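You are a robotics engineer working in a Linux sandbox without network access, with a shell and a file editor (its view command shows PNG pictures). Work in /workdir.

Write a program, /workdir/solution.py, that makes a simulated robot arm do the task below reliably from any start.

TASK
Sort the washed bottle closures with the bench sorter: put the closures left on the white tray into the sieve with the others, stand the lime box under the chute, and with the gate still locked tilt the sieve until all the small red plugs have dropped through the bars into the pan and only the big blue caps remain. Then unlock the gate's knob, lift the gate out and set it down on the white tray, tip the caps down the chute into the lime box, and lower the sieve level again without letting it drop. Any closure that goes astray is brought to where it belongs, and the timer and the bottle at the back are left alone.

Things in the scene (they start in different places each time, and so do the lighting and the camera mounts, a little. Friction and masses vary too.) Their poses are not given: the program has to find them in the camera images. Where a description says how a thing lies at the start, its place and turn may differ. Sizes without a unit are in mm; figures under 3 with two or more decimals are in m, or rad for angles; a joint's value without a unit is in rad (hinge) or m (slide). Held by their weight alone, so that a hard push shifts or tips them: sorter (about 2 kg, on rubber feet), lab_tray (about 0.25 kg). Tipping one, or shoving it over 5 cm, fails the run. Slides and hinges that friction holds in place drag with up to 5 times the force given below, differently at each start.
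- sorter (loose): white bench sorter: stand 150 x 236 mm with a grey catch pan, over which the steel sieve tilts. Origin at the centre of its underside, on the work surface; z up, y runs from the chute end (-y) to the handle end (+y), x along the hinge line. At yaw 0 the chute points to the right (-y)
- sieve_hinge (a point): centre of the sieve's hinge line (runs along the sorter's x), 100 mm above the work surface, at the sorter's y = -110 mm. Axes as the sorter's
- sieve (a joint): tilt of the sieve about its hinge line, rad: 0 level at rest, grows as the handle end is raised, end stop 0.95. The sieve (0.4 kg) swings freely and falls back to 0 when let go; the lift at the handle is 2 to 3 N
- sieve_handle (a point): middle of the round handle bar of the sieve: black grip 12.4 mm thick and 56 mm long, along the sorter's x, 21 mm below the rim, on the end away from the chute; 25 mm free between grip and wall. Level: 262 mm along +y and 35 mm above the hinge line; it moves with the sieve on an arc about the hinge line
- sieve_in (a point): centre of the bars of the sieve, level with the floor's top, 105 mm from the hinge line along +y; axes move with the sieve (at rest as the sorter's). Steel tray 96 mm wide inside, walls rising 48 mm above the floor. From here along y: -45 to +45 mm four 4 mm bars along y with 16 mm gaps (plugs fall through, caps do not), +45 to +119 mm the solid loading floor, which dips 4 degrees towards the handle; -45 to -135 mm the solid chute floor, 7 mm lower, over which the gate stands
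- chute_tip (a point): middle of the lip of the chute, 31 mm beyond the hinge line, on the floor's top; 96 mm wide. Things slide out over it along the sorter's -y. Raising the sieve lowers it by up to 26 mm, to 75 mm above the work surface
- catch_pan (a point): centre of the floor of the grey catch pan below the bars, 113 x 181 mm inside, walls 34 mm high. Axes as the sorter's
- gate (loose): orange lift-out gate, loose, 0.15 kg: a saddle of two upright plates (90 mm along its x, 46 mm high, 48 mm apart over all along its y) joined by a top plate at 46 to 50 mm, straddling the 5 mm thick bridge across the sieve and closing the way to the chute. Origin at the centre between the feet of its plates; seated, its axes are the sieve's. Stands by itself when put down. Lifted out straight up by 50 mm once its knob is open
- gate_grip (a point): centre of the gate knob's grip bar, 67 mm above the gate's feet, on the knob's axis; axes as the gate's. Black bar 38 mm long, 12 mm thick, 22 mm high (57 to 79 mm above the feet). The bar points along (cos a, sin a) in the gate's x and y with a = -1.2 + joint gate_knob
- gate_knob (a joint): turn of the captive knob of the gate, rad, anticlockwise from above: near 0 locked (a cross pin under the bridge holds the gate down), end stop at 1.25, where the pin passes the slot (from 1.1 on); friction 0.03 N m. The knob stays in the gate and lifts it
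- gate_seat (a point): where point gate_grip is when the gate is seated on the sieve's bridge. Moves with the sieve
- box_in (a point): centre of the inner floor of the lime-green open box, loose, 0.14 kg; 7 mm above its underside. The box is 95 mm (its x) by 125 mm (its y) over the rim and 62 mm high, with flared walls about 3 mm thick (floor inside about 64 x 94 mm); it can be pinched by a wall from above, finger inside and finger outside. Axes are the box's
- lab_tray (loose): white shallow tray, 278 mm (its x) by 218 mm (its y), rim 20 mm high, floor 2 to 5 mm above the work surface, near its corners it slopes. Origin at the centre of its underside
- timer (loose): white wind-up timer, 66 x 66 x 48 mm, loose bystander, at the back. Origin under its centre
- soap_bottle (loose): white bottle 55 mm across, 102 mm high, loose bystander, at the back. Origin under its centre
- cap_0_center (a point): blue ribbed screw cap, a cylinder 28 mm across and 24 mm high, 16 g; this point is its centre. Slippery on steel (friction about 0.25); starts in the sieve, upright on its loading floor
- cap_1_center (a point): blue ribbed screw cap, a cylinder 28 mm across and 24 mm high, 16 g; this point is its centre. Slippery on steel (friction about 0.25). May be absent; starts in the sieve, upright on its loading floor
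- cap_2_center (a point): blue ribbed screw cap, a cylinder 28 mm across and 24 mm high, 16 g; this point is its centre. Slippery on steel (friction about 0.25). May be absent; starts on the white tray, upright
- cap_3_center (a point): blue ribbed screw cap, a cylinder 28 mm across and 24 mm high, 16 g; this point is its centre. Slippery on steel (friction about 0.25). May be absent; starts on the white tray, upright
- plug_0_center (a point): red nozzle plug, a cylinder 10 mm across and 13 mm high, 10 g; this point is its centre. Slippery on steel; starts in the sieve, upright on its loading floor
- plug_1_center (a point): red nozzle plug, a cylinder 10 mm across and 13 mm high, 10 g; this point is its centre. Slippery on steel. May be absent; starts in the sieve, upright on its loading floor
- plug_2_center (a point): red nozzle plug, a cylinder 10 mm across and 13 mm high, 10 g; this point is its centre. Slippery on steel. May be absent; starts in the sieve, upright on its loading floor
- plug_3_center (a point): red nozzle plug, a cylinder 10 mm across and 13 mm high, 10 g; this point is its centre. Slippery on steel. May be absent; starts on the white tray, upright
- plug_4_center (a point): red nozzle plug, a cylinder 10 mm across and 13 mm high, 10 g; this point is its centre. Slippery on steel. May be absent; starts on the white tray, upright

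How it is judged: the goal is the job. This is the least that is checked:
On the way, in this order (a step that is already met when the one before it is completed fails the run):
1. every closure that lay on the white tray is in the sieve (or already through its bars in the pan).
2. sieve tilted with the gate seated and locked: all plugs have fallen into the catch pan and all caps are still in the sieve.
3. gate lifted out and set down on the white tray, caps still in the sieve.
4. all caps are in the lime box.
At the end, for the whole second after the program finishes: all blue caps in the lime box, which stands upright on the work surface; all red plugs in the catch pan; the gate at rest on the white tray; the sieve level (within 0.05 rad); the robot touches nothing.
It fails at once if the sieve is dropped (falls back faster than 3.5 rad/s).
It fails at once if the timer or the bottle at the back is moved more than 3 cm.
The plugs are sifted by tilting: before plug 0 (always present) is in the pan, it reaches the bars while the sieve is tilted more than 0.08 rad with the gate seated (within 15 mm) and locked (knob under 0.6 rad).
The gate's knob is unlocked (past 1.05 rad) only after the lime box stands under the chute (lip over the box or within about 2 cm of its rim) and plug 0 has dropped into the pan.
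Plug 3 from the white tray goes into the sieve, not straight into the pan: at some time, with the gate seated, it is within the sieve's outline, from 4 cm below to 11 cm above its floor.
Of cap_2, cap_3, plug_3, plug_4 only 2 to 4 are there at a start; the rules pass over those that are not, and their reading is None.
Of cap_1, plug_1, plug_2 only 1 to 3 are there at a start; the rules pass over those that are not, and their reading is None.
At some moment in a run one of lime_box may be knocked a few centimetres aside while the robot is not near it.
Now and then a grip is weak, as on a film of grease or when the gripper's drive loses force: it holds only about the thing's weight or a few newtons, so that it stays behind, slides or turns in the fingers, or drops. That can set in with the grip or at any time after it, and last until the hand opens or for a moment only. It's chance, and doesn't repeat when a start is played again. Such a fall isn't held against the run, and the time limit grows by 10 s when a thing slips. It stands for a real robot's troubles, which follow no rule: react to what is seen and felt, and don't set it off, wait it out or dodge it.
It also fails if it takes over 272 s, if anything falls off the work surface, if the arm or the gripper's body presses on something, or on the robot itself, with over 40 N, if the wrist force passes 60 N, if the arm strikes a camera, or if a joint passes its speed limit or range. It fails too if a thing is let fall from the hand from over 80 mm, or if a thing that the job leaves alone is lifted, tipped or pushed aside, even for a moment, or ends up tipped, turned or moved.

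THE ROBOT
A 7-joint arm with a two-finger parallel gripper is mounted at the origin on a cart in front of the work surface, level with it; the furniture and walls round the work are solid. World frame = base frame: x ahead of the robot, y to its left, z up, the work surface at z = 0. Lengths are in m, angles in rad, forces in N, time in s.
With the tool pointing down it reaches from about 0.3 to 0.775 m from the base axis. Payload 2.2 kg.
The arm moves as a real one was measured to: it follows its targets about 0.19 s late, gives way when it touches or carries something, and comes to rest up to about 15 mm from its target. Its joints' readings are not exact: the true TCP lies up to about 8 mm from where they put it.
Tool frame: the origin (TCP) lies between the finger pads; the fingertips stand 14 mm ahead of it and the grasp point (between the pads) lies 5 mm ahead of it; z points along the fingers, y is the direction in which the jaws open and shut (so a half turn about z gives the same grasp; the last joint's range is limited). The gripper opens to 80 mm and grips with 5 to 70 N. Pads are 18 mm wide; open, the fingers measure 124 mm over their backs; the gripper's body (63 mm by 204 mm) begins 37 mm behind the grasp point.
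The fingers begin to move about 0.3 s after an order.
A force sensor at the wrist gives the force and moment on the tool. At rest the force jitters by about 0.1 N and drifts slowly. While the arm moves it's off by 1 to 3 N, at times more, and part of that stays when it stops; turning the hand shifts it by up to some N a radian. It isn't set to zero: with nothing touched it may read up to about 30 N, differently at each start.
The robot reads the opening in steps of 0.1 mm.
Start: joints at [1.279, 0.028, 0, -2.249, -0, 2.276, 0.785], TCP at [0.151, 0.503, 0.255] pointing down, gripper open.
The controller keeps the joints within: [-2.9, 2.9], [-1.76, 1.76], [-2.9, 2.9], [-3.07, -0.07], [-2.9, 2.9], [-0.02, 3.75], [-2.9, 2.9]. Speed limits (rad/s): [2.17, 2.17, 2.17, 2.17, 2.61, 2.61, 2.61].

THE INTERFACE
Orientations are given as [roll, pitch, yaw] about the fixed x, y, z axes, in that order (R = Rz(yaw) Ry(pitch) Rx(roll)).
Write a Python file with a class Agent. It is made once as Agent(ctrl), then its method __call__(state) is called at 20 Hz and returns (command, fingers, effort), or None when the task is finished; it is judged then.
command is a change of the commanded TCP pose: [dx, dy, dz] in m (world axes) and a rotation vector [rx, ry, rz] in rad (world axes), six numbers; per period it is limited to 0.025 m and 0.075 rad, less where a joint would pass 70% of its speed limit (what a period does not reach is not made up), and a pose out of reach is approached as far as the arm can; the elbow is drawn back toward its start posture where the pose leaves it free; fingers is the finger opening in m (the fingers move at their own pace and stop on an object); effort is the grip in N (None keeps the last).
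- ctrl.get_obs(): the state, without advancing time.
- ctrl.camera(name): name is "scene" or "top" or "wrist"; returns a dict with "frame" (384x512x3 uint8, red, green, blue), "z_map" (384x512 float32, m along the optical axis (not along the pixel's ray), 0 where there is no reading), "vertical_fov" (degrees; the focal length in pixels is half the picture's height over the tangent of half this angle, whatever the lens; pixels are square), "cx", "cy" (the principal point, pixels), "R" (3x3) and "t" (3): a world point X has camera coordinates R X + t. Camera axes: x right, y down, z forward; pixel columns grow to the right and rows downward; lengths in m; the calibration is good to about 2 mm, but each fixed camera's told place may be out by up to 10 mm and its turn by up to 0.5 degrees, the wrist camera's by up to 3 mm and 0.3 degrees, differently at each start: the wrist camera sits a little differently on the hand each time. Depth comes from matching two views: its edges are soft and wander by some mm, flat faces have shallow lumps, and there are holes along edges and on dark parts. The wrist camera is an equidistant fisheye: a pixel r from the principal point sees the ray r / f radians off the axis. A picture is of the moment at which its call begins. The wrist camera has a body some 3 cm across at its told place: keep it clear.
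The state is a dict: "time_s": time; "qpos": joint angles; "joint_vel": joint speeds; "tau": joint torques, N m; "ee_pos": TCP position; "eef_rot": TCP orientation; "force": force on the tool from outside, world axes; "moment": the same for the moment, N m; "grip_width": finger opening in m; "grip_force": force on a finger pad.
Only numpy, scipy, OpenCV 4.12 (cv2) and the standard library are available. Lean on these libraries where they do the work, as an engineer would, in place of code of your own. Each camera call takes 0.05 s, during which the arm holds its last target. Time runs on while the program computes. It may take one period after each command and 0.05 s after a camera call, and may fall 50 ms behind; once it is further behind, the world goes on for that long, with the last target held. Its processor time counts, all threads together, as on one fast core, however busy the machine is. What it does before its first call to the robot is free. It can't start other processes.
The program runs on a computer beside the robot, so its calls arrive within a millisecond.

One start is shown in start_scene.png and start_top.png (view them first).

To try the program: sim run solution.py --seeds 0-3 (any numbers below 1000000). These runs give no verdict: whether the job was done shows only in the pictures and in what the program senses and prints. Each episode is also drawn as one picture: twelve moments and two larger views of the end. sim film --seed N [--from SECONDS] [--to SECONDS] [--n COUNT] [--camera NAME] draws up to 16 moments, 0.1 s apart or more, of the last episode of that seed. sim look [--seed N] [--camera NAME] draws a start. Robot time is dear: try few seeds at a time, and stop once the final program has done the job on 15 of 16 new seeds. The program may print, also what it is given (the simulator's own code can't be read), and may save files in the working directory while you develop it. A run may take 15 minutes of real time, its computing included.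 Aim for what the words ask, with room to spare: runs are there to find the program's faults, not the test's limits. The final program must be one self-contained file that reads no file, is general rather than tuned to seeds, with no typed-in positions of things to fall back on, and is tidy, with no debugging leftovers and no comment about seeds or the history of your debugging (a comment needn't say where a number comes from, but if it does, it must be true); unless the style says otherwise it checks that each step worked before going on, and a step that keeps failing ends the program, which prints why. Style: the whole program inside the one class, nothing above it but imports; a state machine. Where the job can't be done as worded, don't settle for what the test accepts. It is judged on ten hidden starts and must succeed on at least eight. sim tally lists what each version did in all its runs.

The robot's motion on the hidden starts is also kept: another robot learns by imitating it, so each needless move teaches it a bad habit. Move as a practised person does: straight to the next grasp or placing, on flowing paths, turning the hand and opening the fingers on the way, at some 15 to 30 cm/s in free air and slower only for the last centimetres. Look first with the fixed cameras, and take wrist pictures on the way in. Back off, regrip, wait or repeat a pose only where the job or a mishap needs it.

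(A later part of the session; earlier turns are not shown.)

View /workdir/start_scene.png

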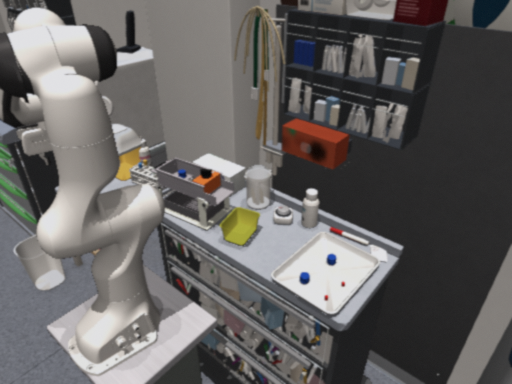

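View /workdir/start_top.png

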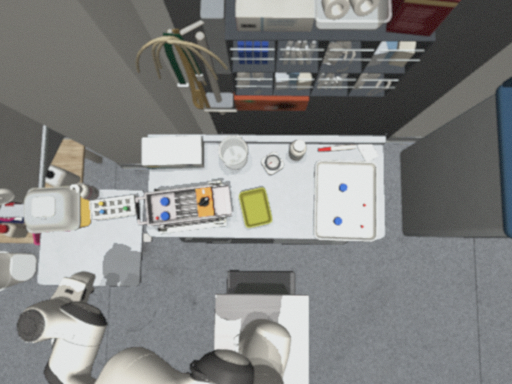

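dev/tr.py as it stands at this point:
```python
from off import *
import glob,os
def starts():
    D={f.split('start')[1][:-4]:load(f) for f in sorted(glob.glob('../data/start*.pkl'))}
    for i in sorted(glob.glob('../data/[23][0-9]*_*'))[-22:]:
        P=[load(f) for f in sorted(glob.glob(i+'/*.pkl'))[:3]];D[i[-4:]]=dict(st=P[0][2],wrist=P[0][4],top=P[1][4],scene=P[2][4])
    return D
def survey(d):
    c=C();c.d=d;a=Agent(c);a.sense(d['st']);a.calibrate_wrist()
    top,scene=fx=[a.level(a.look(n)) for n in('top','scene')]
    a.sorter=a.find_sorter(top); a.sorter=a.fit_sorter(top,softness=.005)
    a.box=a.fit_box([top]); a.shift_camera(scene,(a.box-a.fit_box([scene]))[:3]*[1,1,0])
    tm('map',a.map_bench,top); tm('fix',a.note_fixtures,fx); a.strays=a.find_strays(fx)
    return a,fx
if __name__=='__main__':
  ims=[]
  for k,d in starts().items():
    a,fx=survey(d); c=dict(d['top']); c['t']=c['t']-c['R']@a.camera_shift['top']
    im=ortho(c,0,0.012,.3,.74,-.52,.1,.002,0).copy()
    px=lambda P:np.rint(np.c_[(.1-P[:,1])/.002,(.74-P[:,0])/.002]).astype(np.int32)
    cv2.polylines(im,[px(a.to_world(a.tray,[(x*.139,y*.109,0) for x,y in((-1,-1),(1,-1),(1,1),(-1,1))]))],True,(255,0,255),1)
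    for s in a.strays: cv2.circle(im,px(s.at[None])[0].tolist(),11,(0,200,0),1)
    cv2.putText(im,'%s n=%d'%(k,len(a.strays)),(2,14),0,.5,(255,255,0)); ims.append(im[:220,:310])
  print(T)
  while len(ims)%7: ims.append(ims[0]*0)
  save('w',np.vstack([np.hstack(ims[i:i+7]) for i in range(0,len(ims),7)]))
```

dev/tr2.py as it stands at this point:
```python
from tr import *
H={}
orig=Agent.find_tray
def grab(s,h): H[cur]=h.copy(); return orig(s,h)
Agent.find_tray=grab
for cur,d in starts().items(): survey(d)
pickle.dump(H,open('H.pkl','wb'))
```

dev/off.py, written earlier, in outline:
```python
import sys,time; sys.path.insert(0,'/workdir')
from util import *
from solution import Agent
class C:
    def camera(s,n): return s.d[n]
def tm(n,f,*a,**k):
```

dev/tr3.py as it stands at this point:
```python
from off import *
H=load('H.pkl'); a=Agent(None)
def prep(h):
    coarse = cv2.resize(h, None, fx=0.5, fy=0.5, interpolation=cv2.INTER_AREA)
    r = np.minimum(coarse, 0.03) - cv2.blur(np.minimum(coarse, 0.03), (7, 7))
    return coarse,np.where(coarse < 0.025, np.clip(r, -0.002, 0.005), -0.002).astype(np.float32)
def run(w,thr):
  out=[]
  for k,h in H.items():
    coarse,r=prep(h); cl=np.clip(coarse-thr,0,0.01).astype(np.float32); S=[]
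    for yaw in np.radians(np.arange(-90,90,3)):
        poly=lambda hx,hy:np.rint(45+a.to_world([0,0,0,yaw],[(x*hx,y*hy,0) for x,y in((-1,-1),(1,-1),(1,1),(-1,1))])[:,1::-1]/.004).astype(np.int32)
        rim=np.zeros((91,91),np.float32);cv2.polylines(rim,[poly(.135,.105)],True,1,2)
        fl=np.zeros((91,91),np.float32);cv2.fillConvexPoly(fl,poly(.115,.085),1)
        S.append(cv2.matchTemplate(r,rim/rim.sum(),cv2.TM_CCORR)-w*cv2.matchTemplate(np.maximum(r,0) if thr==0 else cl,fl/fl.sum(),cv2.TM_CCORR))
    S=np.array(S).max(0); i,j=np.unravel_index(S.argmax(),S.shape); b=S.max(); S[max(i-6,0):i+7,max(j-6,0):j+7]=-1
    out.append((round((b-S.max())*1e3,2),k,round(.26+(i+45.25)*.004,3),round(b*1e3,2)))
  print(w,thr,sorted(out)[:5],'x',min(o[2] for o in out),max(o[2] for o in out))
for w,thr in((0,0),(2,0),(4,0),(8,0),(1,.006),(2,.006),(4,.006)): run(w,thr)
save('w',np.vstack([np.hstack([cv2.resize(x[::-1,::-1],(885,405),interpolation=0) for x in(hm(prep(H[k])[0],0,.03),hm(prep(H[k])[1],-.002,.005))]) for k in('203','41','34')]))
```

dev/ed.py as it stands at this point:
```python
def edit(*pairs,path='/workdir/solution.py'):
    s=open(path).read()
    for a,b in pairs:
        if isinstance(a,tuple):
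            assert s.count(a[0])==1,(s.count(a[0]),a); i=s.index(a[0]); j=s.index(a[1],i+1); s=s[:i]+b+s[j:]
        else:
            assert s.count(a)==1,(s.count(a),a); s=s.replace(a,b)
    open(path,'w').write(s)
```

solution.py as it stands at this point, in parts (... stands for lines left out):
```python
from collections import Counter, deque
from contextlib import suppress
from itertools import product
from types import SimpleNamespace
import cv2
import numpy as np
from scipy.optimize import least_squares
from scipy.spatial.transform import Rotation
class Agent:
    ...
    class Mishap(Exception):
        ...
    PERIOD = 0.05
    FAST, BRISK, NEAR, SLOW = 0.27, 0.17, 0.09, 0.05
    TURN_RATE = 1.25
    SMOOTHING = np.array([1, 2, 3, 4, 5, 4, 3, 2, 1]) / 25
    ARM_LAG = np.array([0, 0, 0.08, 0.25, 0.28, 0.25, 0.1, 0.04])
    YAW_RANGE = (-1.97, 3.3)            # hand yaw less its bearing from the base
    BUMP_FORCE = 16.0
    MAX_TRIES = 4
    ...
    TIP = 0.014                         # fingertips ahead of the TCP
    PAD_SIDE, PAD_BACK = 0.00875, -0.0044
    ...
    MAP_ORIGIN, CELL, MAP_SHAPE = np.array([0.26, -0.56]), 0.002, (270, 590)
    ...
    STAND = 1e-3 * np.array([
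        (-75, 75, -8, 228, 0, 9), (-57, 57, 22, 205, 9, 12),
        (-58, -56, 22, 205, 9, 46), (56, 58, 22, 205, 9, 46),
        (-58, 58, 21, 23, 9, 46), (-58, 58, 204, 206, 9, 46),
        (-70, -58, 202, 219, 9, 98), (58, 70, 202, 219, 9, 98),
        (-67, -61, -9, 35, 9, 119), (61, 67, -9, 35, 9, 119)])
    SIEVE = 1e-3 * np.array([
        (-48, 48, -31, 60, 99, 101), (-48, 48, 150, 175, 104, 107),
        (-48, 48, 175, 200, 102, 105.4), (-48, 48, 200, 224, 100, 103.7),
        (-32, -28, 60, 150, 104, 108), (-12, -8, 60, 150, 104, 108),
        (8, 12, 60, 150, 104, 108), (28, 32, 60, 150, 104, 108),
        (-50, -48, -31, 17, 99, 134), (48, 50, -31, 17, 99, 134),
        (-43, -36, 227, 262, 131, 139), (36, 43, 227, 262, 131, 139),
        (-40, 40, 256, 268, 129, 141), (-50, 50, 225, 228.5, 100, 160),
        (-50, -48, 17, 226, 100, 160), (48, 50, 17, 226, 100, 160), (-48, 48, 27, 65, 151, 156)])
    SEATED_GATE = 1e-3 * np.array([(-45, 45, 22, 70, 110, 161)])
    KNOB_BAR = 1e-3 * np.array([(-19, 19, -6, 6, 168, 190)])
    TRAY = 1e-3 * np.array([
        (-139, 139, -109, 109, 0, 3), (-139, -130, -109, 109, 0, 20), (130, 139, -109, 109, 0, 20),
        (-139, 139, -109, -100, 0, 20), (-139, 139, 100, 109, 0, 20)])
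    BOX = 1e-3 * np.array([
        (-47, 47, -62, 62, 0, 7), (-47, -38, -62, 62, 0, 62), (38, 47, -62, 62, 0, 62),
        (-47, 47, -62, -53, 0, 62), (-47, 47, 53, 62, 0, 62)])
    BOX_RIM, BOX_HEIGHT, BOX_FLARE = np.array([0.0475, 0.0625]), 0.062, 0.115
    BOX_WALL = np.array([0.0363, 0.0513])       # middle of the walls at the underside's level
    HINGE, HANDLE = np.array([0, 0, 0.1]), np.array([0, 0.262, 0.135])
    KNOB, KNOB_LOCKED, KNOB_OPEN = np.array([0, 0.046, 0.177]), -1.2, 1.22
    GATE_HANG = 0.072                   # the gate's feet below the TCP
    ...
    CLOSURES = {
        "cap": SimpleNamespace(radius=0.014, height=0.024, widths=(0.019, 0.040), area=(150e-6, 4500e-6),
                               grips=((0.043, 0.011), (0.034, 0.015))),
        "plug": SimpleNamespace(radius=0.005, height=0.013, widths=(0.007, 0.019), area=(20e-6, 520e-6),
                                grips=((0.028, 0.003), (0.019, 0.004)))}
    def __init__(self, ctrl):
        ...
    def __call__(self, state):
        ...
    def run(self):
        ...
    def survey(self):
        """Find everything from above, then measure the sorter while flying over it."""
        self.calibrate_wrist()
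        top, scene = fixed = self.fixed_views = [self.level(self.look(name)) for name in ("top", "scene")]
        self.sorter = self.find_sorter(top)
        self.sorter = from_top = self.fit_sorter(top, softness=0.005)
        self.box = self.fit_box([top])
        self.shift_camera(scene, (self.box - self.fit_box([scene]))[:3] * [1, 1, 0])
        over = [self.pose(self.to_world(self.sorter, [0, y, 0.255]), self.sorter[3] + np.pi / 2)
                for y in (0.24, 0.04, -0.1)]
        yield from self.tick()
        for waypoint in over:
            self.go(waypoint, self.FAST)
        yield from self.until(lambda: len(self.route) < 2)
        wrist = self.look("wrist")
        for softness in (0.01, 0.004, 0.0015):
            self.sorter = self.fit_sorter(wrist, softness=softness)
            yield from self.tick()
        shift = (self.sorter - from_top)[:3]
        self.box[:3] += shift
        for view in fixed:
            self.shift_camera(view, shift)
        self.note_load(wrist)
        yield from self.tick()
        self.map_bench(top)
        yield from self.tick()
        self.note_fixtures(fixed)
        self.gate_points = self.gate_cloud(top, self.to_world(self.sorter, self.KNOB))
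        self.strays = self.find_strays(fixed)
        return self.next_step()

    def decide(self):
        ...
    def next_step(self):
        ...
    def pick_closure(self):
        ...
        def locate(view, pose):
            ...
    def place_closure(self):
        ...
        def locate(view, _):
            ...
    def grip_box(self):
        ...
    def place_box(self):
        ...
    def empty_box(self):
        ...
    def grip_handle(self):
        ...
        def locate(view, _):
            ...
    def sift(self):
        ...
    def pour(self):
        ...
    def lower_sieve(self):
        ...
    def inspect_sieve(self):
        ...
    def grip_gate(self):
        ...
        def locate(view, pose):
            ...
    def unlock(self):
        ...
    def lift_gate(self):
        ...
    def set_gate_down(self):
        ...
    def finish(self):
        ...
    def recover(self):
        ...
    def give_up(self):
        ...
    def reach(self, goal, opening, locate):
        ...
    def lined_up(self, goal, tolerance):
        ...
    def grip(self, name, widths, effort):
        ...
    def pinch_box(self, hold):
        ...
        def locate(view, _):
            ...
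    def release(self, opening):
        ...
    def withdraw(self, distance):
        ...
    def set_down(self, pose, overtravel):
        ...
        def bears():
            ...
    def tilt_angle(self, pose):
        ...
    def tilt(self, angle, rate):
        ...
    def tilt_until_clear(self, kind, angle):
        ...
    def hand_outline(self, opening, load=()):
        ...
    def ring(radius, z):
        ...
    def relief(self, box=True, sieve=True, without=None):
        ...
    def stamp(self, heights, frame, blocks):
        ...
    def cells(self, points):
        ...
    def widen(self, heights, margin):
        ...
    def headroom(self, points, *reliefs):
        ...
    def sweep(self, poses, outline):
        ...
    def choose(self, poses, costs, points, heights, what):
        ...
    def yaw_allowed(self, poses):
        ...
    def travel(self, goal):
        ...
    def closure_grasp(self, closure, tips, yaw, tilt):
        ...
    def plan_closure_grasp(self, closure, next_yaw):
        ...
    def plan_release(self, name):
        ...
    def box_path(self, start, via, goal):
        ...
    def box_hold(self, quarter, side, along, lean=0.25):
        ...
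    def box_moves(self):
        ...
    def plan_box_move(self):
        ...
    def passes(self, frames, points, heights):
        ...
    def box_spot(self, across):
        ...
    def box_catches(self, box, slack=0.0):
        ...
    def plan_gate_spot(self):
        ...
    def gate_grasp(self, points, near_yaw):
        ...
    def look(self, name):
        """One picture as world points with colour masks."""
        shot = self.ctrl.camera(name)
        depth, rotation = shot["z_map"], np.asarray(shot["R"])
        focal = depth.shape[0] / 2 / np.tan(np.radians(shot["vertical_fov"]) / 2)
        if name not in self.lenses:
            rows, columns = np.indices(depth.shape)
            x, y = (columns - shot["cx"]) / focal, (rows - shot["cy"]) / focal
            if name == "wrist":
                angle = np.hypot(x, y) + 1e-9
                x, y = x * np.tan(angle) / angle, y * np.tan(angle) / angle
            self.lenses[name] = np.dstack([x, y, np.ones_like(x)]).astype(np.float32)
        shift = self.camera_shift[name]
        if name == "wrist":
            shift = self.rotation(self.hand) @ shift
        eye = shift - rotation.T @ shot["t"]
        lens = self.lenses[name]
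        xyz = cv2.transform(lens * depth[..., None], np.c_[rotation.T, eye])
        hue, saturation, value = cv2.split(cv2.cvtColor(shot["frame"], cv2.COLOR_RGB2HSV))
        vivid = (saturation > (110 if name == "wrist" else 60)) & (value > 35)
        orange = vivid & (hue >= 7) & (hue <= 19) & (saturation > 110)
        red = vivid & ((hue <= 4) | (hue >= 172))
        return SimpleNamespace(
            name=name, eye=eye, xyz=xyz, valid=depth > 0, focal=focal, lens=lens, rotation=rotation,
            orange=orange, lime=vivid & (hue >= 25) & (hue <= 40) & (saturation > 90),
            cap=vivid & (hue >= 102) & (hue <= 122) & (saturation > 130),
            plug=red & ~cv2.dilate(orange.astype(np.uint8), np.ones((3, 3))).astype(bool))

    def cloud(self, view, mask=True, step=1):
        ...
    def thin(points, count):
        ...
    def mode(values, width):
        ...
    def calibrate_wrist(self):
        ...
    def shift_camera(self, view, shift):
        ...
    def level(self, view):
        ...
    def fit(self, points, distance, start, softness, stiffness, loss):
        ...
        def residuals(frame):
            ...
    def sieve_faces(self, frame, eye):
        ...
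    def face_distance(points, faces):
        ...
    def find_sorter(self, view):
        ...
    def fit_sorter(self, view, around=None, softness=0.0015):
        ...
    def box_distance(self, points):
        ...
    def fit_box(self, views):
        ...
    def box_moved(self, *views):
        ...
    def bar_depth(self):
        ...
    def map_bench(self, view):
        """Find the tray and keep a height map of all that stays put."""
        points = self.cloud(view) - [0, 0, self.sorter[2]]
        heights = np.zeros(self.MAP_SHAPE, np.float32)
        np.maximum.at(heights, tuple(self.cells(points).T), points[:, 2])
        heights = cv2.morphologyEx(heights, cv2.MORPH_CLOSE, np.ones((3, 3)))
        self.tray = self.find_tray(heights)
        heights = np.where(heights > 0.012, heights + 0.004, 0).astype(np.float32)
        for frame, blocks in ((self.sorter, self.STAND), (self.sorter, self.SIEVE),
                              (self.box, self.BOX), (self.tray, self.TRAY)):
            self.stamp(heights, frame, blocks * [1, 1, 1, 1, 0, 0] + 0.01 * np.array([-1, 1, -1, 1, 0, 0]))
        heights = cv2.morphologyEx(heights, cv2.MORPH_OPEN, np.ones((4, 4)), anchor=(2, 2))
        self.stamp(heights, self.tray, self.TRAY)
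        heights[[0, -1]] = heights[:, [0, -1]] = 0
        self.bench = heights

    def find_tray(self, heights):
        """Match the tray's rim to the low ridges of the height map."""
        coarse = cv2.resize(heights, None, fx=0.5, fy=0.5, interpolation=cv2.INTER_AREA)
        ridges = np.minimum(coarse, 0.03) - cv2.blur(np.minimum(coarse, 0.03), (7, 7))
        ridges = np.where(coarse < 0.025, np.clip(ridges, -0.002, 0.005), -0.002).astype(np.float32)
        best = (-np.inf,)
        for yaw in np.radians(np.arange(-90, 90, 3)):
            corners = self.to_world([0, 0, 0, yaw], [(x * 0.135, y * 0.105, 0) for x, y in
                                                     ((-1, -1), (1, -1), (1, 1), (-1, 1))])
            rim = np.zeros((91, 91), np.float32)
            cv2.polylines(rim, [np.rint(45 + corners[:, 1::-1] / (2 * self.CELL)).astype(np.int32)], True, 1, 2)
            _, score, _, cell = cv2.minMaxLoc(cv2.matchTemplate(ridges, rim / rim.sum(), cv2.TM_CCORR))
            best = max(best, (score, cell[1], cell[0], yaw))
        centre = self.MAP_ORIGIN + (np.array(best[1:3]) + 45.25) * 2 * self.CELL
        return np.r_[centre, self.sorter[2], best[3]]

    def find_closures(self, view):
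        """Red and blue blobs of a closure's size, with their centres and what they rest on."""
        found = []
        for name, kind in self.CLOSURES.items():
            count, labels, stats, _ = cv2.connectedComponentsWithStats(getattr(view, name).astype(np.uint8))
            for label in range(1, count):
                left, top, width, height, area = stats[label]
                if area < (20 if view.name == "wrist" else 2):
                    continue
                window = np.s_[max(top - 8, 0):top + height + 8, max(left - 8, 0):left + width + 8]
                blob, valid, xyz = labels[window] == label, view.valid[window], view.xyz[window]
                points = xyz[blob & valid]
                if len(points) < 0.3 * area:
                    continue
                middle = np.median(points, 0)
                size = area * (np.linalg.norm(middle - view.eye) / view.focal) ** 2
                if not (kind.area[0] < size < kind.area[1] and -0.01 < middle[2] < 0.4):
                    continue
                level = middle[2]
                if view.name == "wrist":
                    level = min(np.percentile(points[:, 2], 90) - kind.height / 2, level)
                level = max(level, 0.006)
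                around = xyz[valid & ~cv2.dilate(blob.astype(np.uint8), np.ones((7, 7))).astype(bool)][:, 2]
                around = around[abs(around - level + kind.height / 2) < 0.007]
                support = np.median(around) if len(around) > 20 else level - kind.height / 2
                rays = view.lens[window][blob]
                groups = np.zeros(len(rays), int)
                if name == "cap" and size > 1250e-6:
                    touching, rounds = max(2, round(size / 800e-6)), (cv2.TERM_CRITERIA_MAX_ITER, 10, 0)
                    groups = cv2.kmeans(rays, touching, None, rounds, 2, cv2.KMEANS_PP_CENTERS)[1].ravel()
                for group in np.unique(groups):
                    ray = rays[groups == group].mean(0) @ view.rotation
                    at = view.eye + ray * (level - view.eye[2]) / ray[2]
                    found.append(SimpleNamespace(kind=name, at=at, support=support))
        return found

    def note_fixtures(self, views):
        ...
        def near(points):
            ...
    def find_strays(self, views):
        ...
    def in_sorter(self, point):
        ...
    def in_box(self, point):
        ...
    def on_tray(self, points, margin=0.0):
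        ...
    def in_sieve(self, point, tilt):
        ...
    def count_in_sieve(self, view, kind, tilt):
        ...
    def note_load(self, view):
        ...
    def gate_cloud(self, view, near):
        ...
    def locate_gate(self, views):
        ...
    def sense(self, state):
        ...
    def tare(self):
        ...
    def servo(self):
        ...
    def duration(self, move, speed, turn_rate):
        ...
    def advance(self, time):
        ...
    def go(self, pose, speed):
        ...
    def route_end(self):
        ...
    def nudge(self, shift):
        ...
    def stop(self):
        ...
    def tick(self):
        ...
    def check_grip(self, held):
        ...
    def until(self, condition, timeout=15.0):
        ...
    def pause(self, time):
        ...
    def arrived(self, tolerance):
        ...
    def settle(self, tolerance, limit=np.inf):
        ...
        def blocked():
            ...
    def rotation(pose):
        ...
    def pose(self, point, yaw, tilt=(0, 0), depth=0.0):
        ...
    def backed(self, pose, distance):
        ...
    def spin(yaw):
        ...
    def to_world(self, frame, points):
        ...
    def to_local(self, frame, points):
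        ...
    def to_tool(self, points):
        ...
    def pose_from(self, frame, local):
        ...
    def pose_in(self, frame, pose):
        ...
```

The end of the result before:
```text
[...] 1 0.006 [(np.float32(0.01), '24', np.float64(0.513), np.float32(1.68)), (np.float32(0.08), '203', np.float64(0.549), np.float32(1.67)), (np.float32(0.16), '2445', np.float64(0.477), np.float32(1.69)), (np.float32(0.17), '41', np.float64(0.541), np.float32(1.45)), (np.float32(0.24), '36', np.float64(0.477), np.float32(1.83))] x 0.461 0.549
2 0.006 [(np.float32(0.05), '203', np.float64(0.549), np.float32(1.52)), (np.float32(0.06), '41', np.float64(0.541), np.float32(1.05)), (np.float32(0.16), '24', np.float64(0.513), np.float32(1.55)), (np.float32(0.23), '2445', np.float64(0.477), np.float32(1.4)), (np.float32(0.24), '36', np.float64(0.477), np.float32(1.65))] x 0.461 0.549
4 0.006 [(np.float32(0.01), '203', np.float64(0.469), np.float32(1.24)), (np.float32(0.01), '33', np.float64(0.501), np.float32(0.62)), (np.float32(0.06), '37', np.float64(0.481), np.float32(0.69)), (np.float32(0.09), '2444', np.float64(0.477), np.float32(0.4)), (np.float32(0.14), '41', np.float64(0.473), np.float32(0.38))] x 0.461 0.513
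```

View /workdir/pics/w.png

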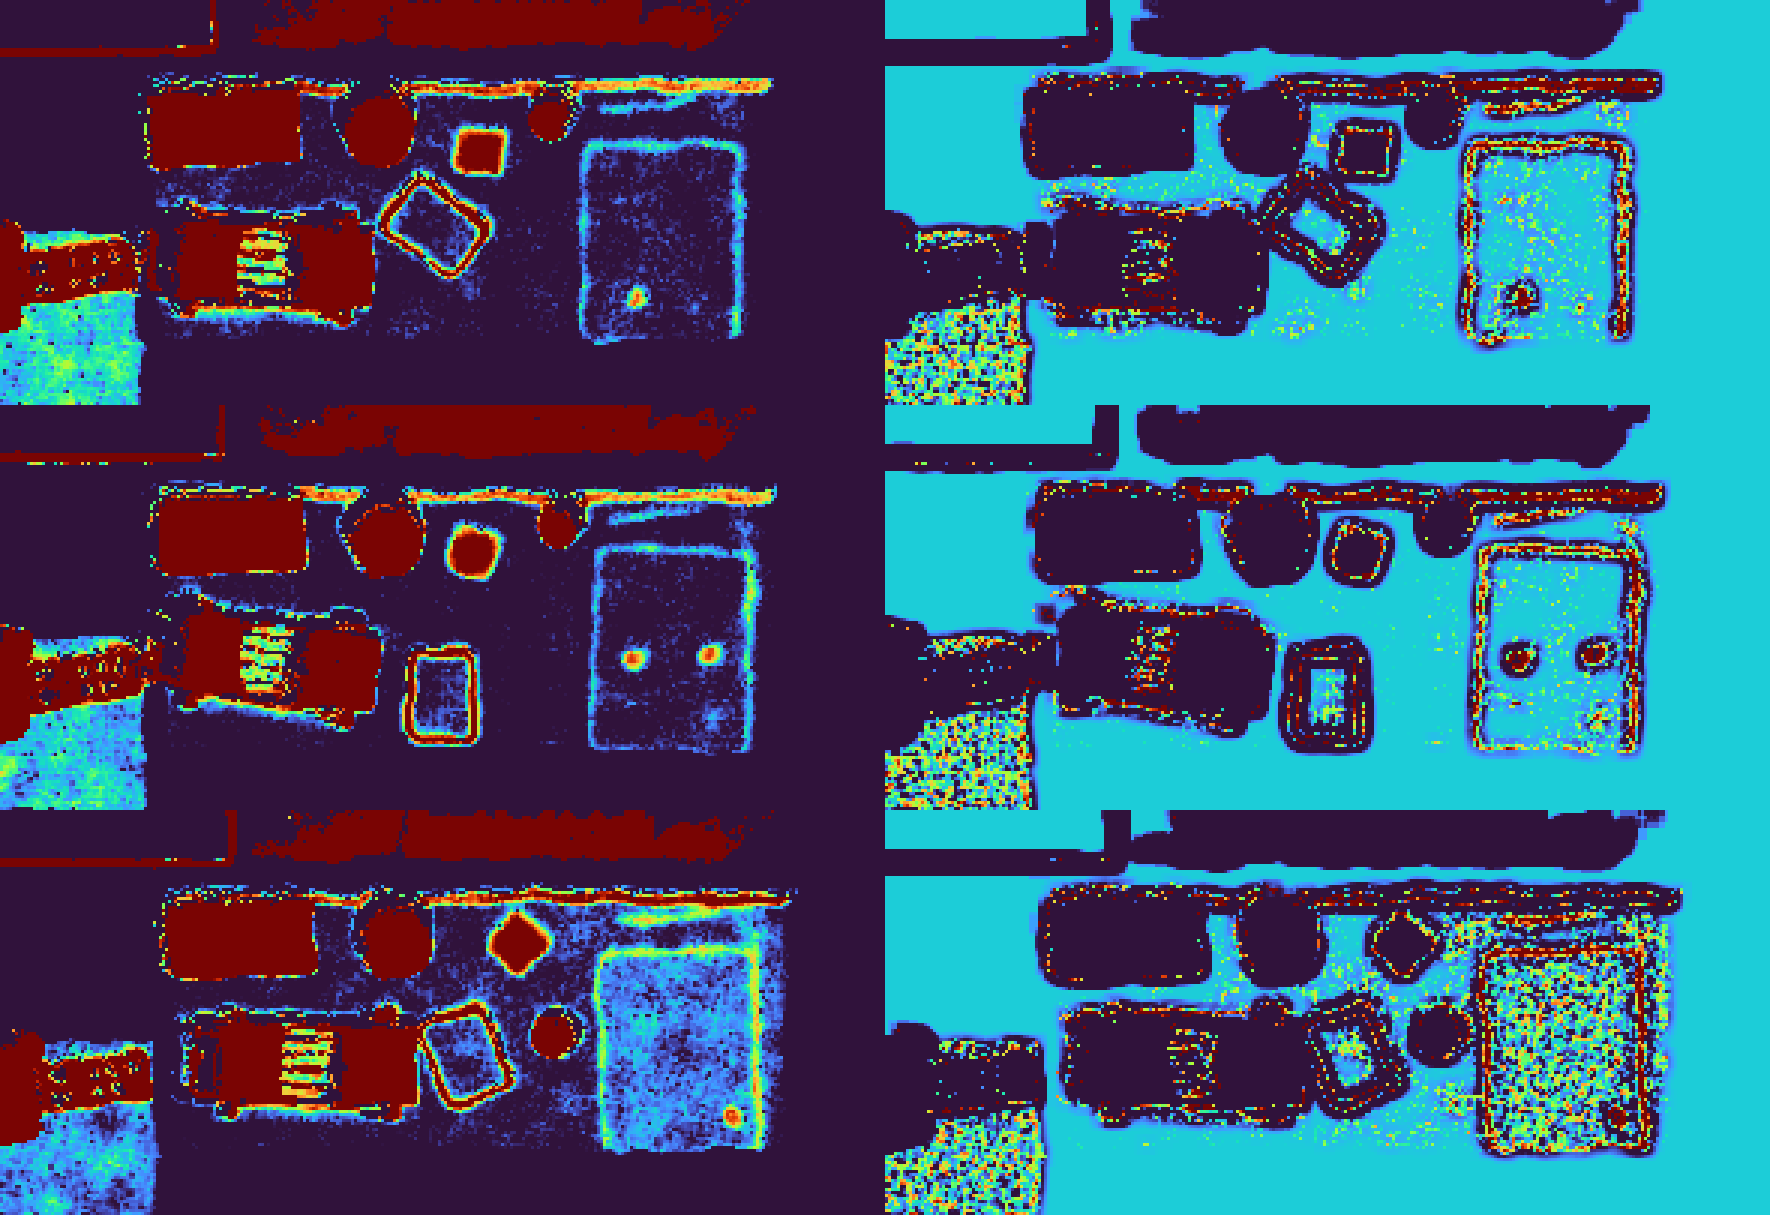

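```bash
cd /workdir/dev; cat > tr2.py <<'E'
from tr import *
H={}
orig=Agent.find_tray
def grab(s,h): H[cur]=[h.copy()]; return orig(s,h)
Agent.find_tray=grab
for cur,d in starts().items():
    a,fx=survey(d); v=fx[0]; m=v.valid&(v.xyz[...,2]>-.02)&(v.xyz[...,2]<.03)
    rgb=np.zeros((135,295,3),np.float32); rgb[tuple((a.cells(v.xyz[m])//2).T)]=d['top']['frame'][m]; H[cur].append(rgb)
pickle.dump(H,open('H.pkl','wb'))
E
OPENBLAS_NUM_THREADS=1 python3 tr2.py; cat > tr3.py <<'E'
from off import *
H=load('H.pkl'); a=Agent(None)
def prep(h,cap):
    coarse = cv2.resize(h, None, fx=0.5, fy=0.5, interpolation=cv2.INTER_AREA)
    low=np.minimum(coarse, 0.03)
    r = cv2.blur(low,(3,3)) - cv2.blur(low, (9, 9))
    return coarse,np.where(coarse < 0.025, np.clip(r/cap, -1, 1), -1).astype(np.float32)
def warm(rgb):
    s=rgb[...,0]+rgb[...,2]; ok=s>0; w=(rgb[...,0]-rgb[...,2])/(s+1e-6); med=np.median(w[ok])
    return cv2.medianBlur(np.where(ok,np.clip((w-med)/.02,0,1),0).astype(np.float32),3)
Ts=[]
for yaw in np.radians(np.arange(-90,90,3)):
    poly=lambda hx,hy:np.rint(45+a.to_world([0,0,0,yaw],[(x*hx,y*hy,0) for x,y in((-1,-1),(1,-1),(1,1),(-1,1))])[:,1::-1]/.004).astype(np.int32)
    rim=np.zeros((91,91),np.float32);cv2.polylines(rim,[poly(.135,.105)],True,1,2)
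    fl=np.zeros((91,91),np.float32);cv2.fillConvexPoly(fl,poly(.115,.085),1); Ts.append((rim/rim.sum(),fl/fl.sum()))
def run(cap,w,lam):
  out=[]
  for k,(h,rgb) in H.items():
    coarse,r=prep(h,cap); f=lam*warm(rgb)-w*r*r
    S=np.array([cv2.matchTemplate(r,rim,cv2.TM_CCORR)+cv2.matchTemplate(f,fl,cv2.TM_CCORR) for rim,fl in Ts]).max(0)
    i,j=np.unravel_index(S.argmax(),S.shape); b=S.max(); S[max(i-6,0):i+7,max(j-6,0):j+7]=-1
    out.append((round(float(b-S.max()),2),k,round(float(.26+(i+45.25)*.004),3),round(float(b),2)))
  print(cap,w,lam,sorted(out)[:4],'x',min(o[2] for o in out),max(o[2] for o in out))
for p in((.002,0,0),(.001,0,0),(.002,1,0),(.001,1,0),(.002,2,0),(.001,0,.5),(.001,0,1),(.002,1,1),(.001,1,1),(.0015,1,.5)): run(*p)
ks=list(H); ims=[cv2.resize(hm(warm(H[k][1]),0,1)[::-1,::-1],None,fx=1,fy=1,interpolation=0) for k in ks]
while len(ims)%7: ims.append(ims[0]*0)
save('w',np.vstack([np.hstack(ims[i:i+7]) for i in range(0,len(ims),7)]))
E
OPENBLAS_NUM_THREADS=1 python3 tr3.py
```

View /workdir/pics/w.png

```text
0.002 0 0 [(0.1, '41', 0.473, 0.57), (0.12, '203', 0.469, 0.57), (0.12, '24', 0.469, 0.58), (0.13, '2444', 0.473, 0.54)] x 0.461 0.493
0.001 0 0 [(0.09, '25', 0.477, 0.49), (0.1, '2444', 0.473, 0.51), (0.11, '27', 0.485, 0.55), (0.13, '1796', 0.477, 0.5)] x 0.465 0.493
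0.002 1 0 [(0.12, '25', 0.469, 0.27), (0.13, '24', 0.469, 0.39), (0.14, '2444', 0.473, 0.28), (0.14, '27', 0.485, 0.27)] x 0.461 0.493
0.001 1 0 [(0.08, '25', 0.473, -0.06), (0.1, '38', 0.477, 0.13), (0.11, '2444', 0.473, 0.01), (0.11, '27', 0.485, -0.01)] x 0.465 0.493
0.002 2 0 [(0.11, '25', 0.469, 0.02), (0.13, '24', 0.469, 0.2), (0.13, '38', 0.477, 0.17), (0.14, '37', 0.481, 0.26)] x 0.461 0.493
0.001 0 0.5 [(0.11, '1796', 0.477, 0.52), (0.12, '25', 0.477, 0.98), (0.13, '24', 0.473, 0.96), (0.15, '2444', 0.473, 0.99)] x 0.465 0.493
0.001 0 1 [(0.09, '1796', 0.477, 0.53), (0.14, '24', 0.473, 1.34), (0.16, '25', 0.477, 1.47), (0.19, '2094', 0.469, 1.56)] x 0.465 0.493
0.002 1 1 [(0.14, '24', 0.469, 1.14), (0.18, '1796', 0.473, 0.29), (0.19, '25', 0.469, 1.25), (0.22, '22', 0.481, 1.28)] x 0.461 0.493
0.001 1 1 [(0.1, '1796', 0.477, 0.03), (0.15, '24', 0.473, 0.99), (0.15, '25', 0.473, 0.92), (0.2, '2444', 0.473, 0.97)] x 0.465 0.493
0.0015 1 0.5 [(0.13, '25', 0.469, 0.62), (0.14, '24', 0.473, 0.71), (0.16, '1796', 0.473, 0.18), (0.18, '2444', 0.473, 0.65)] x 0.461 0.493
```

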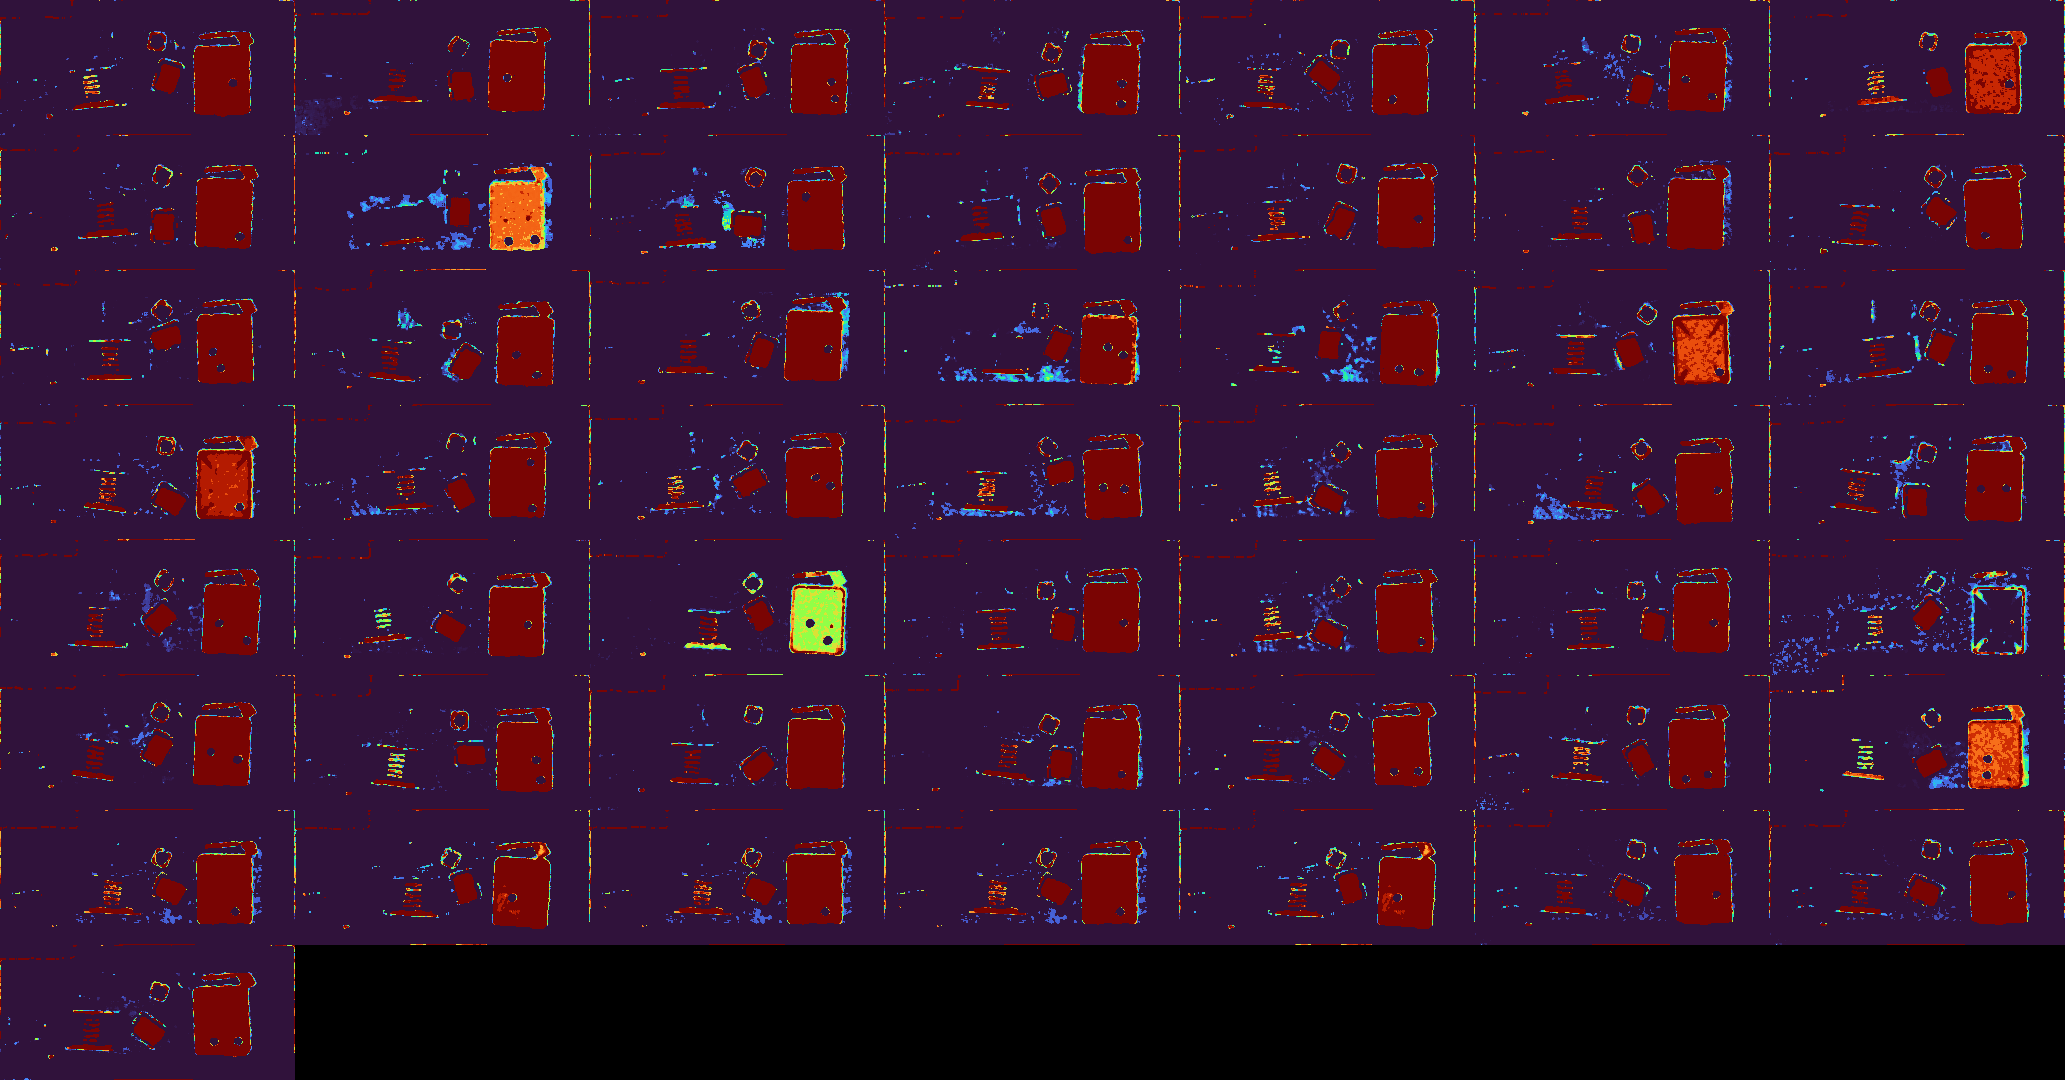

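```bash
cd /workdir/dev; python3 - <<'E'
from ed import edit
edit(
("self.tray = self.find_tray(heights)","self.tray = self.find_tray(view, heights)"),
("""            name=name, eye=eye, xyz=xyz, valid=depth > 0, focal=focal, lens=lens, rotation=rotation,
            orange=orange, lime=""","""            name=name, eye=eye, xyz=xyz, valid=depth > 0, focal=focal, lens=lens, rotation=rotation,
            rgb=shot["frame"], orange=orange,
            lime="""),
(("    def find_tray","    def find_closures"),'''    def find_tray(self, view, heights):
        """Match the tray: a low ridge round a flat floor that is less blue than the bench."""
        coarse = np.minimum(cv2.resize(heights, None, fx=0.5, fy=0.5, interpolation=cv2.INTER_AREA), 0.03)
        ridges = (cv2.blur(coarse, (3, 3)) - cv2.blur(coarse, (9, 9))) / 0.002
        ridges = np.where(coarse < 0.025, np.clip(ridges, -1, 1), -1)
        low = view.valid & (abs(view.xyz[..., 2]) < 0.025)
        red, _, blue = view.rgb[low].T + 1.0
        warmth = (red - blue) / (red + blue)
        warm = np.zeros_like(coarse)
        warm[tuple(self.cells(view.xyz[low]).T // 2)] = np.clip((warmth - np.median(warmth)) / 0.02, 0, 1)
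        evidence = np.dstack([ridges, cv2.medianBlur(warm, 3) - ridges ** 2]).astype(np.float32)

        def match(yaw):
            corners = np.array([(-1, -1, 0), (1, -1, 0), (1, 1, 0), (-1, 1, 0)])
            rim, floor = np.zeros((2, 91, 91), np.float32)
            outer, inner = (np.rint(45 + (corners * half @ self.spin(yaw).T)[:, 1::-1] / (2 * self.CELL))
                            for half in ((0.135, 0.105, 0), (0.115, 0.085, 0)))
            cv2.polylines(rim, [outer.astype(np.int32)], True, 1, 2)
            cv2.fillConvexPoly(floor, inner.astype(np.int32), 1)
            template = np.dstack([rim / rim.sum(), floor / floor.sum()])
            _, score, _, cell = cv2.minMaxLoc(cv2.matchTemplate(evidence, template, cv2.TM_CCORR))
            return score, cell[::-1], yaw

        _, _, yaw = max(map(match, np.radians(np.arange(-90, 90, 6))))
        _, cell, yaw = max(map(match, yaw + np.radians([-3, -1.5, 0, 1.5, 3])))
        return np.r_[self.MAP_ORIGIN + (np.array(cell) + 45.25) * 2 * self.CELL, self.sorter[2], yaw]

'''),
("""        self.strays = self.find_strays(fixed)
        return self.next_step()""","""        self.strays = self.find_strays(fixed)
        if not self.strays:
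            raise self.Mishap("no closure is seen on the tray")
        return self.next_step()"""),
("""self.verdict = f"Stopped: {state} keeps failing ({mishap}).\"""","""self.verdict = f"Stopped: {state} does not succeed ({mishap}).\""""),
)
E
OPENBLAS_NUM_THREADS=1 python3 tr.py
```

View /workdir/pics/w.png

```text
{'map': 134, 'fix': 26}
```

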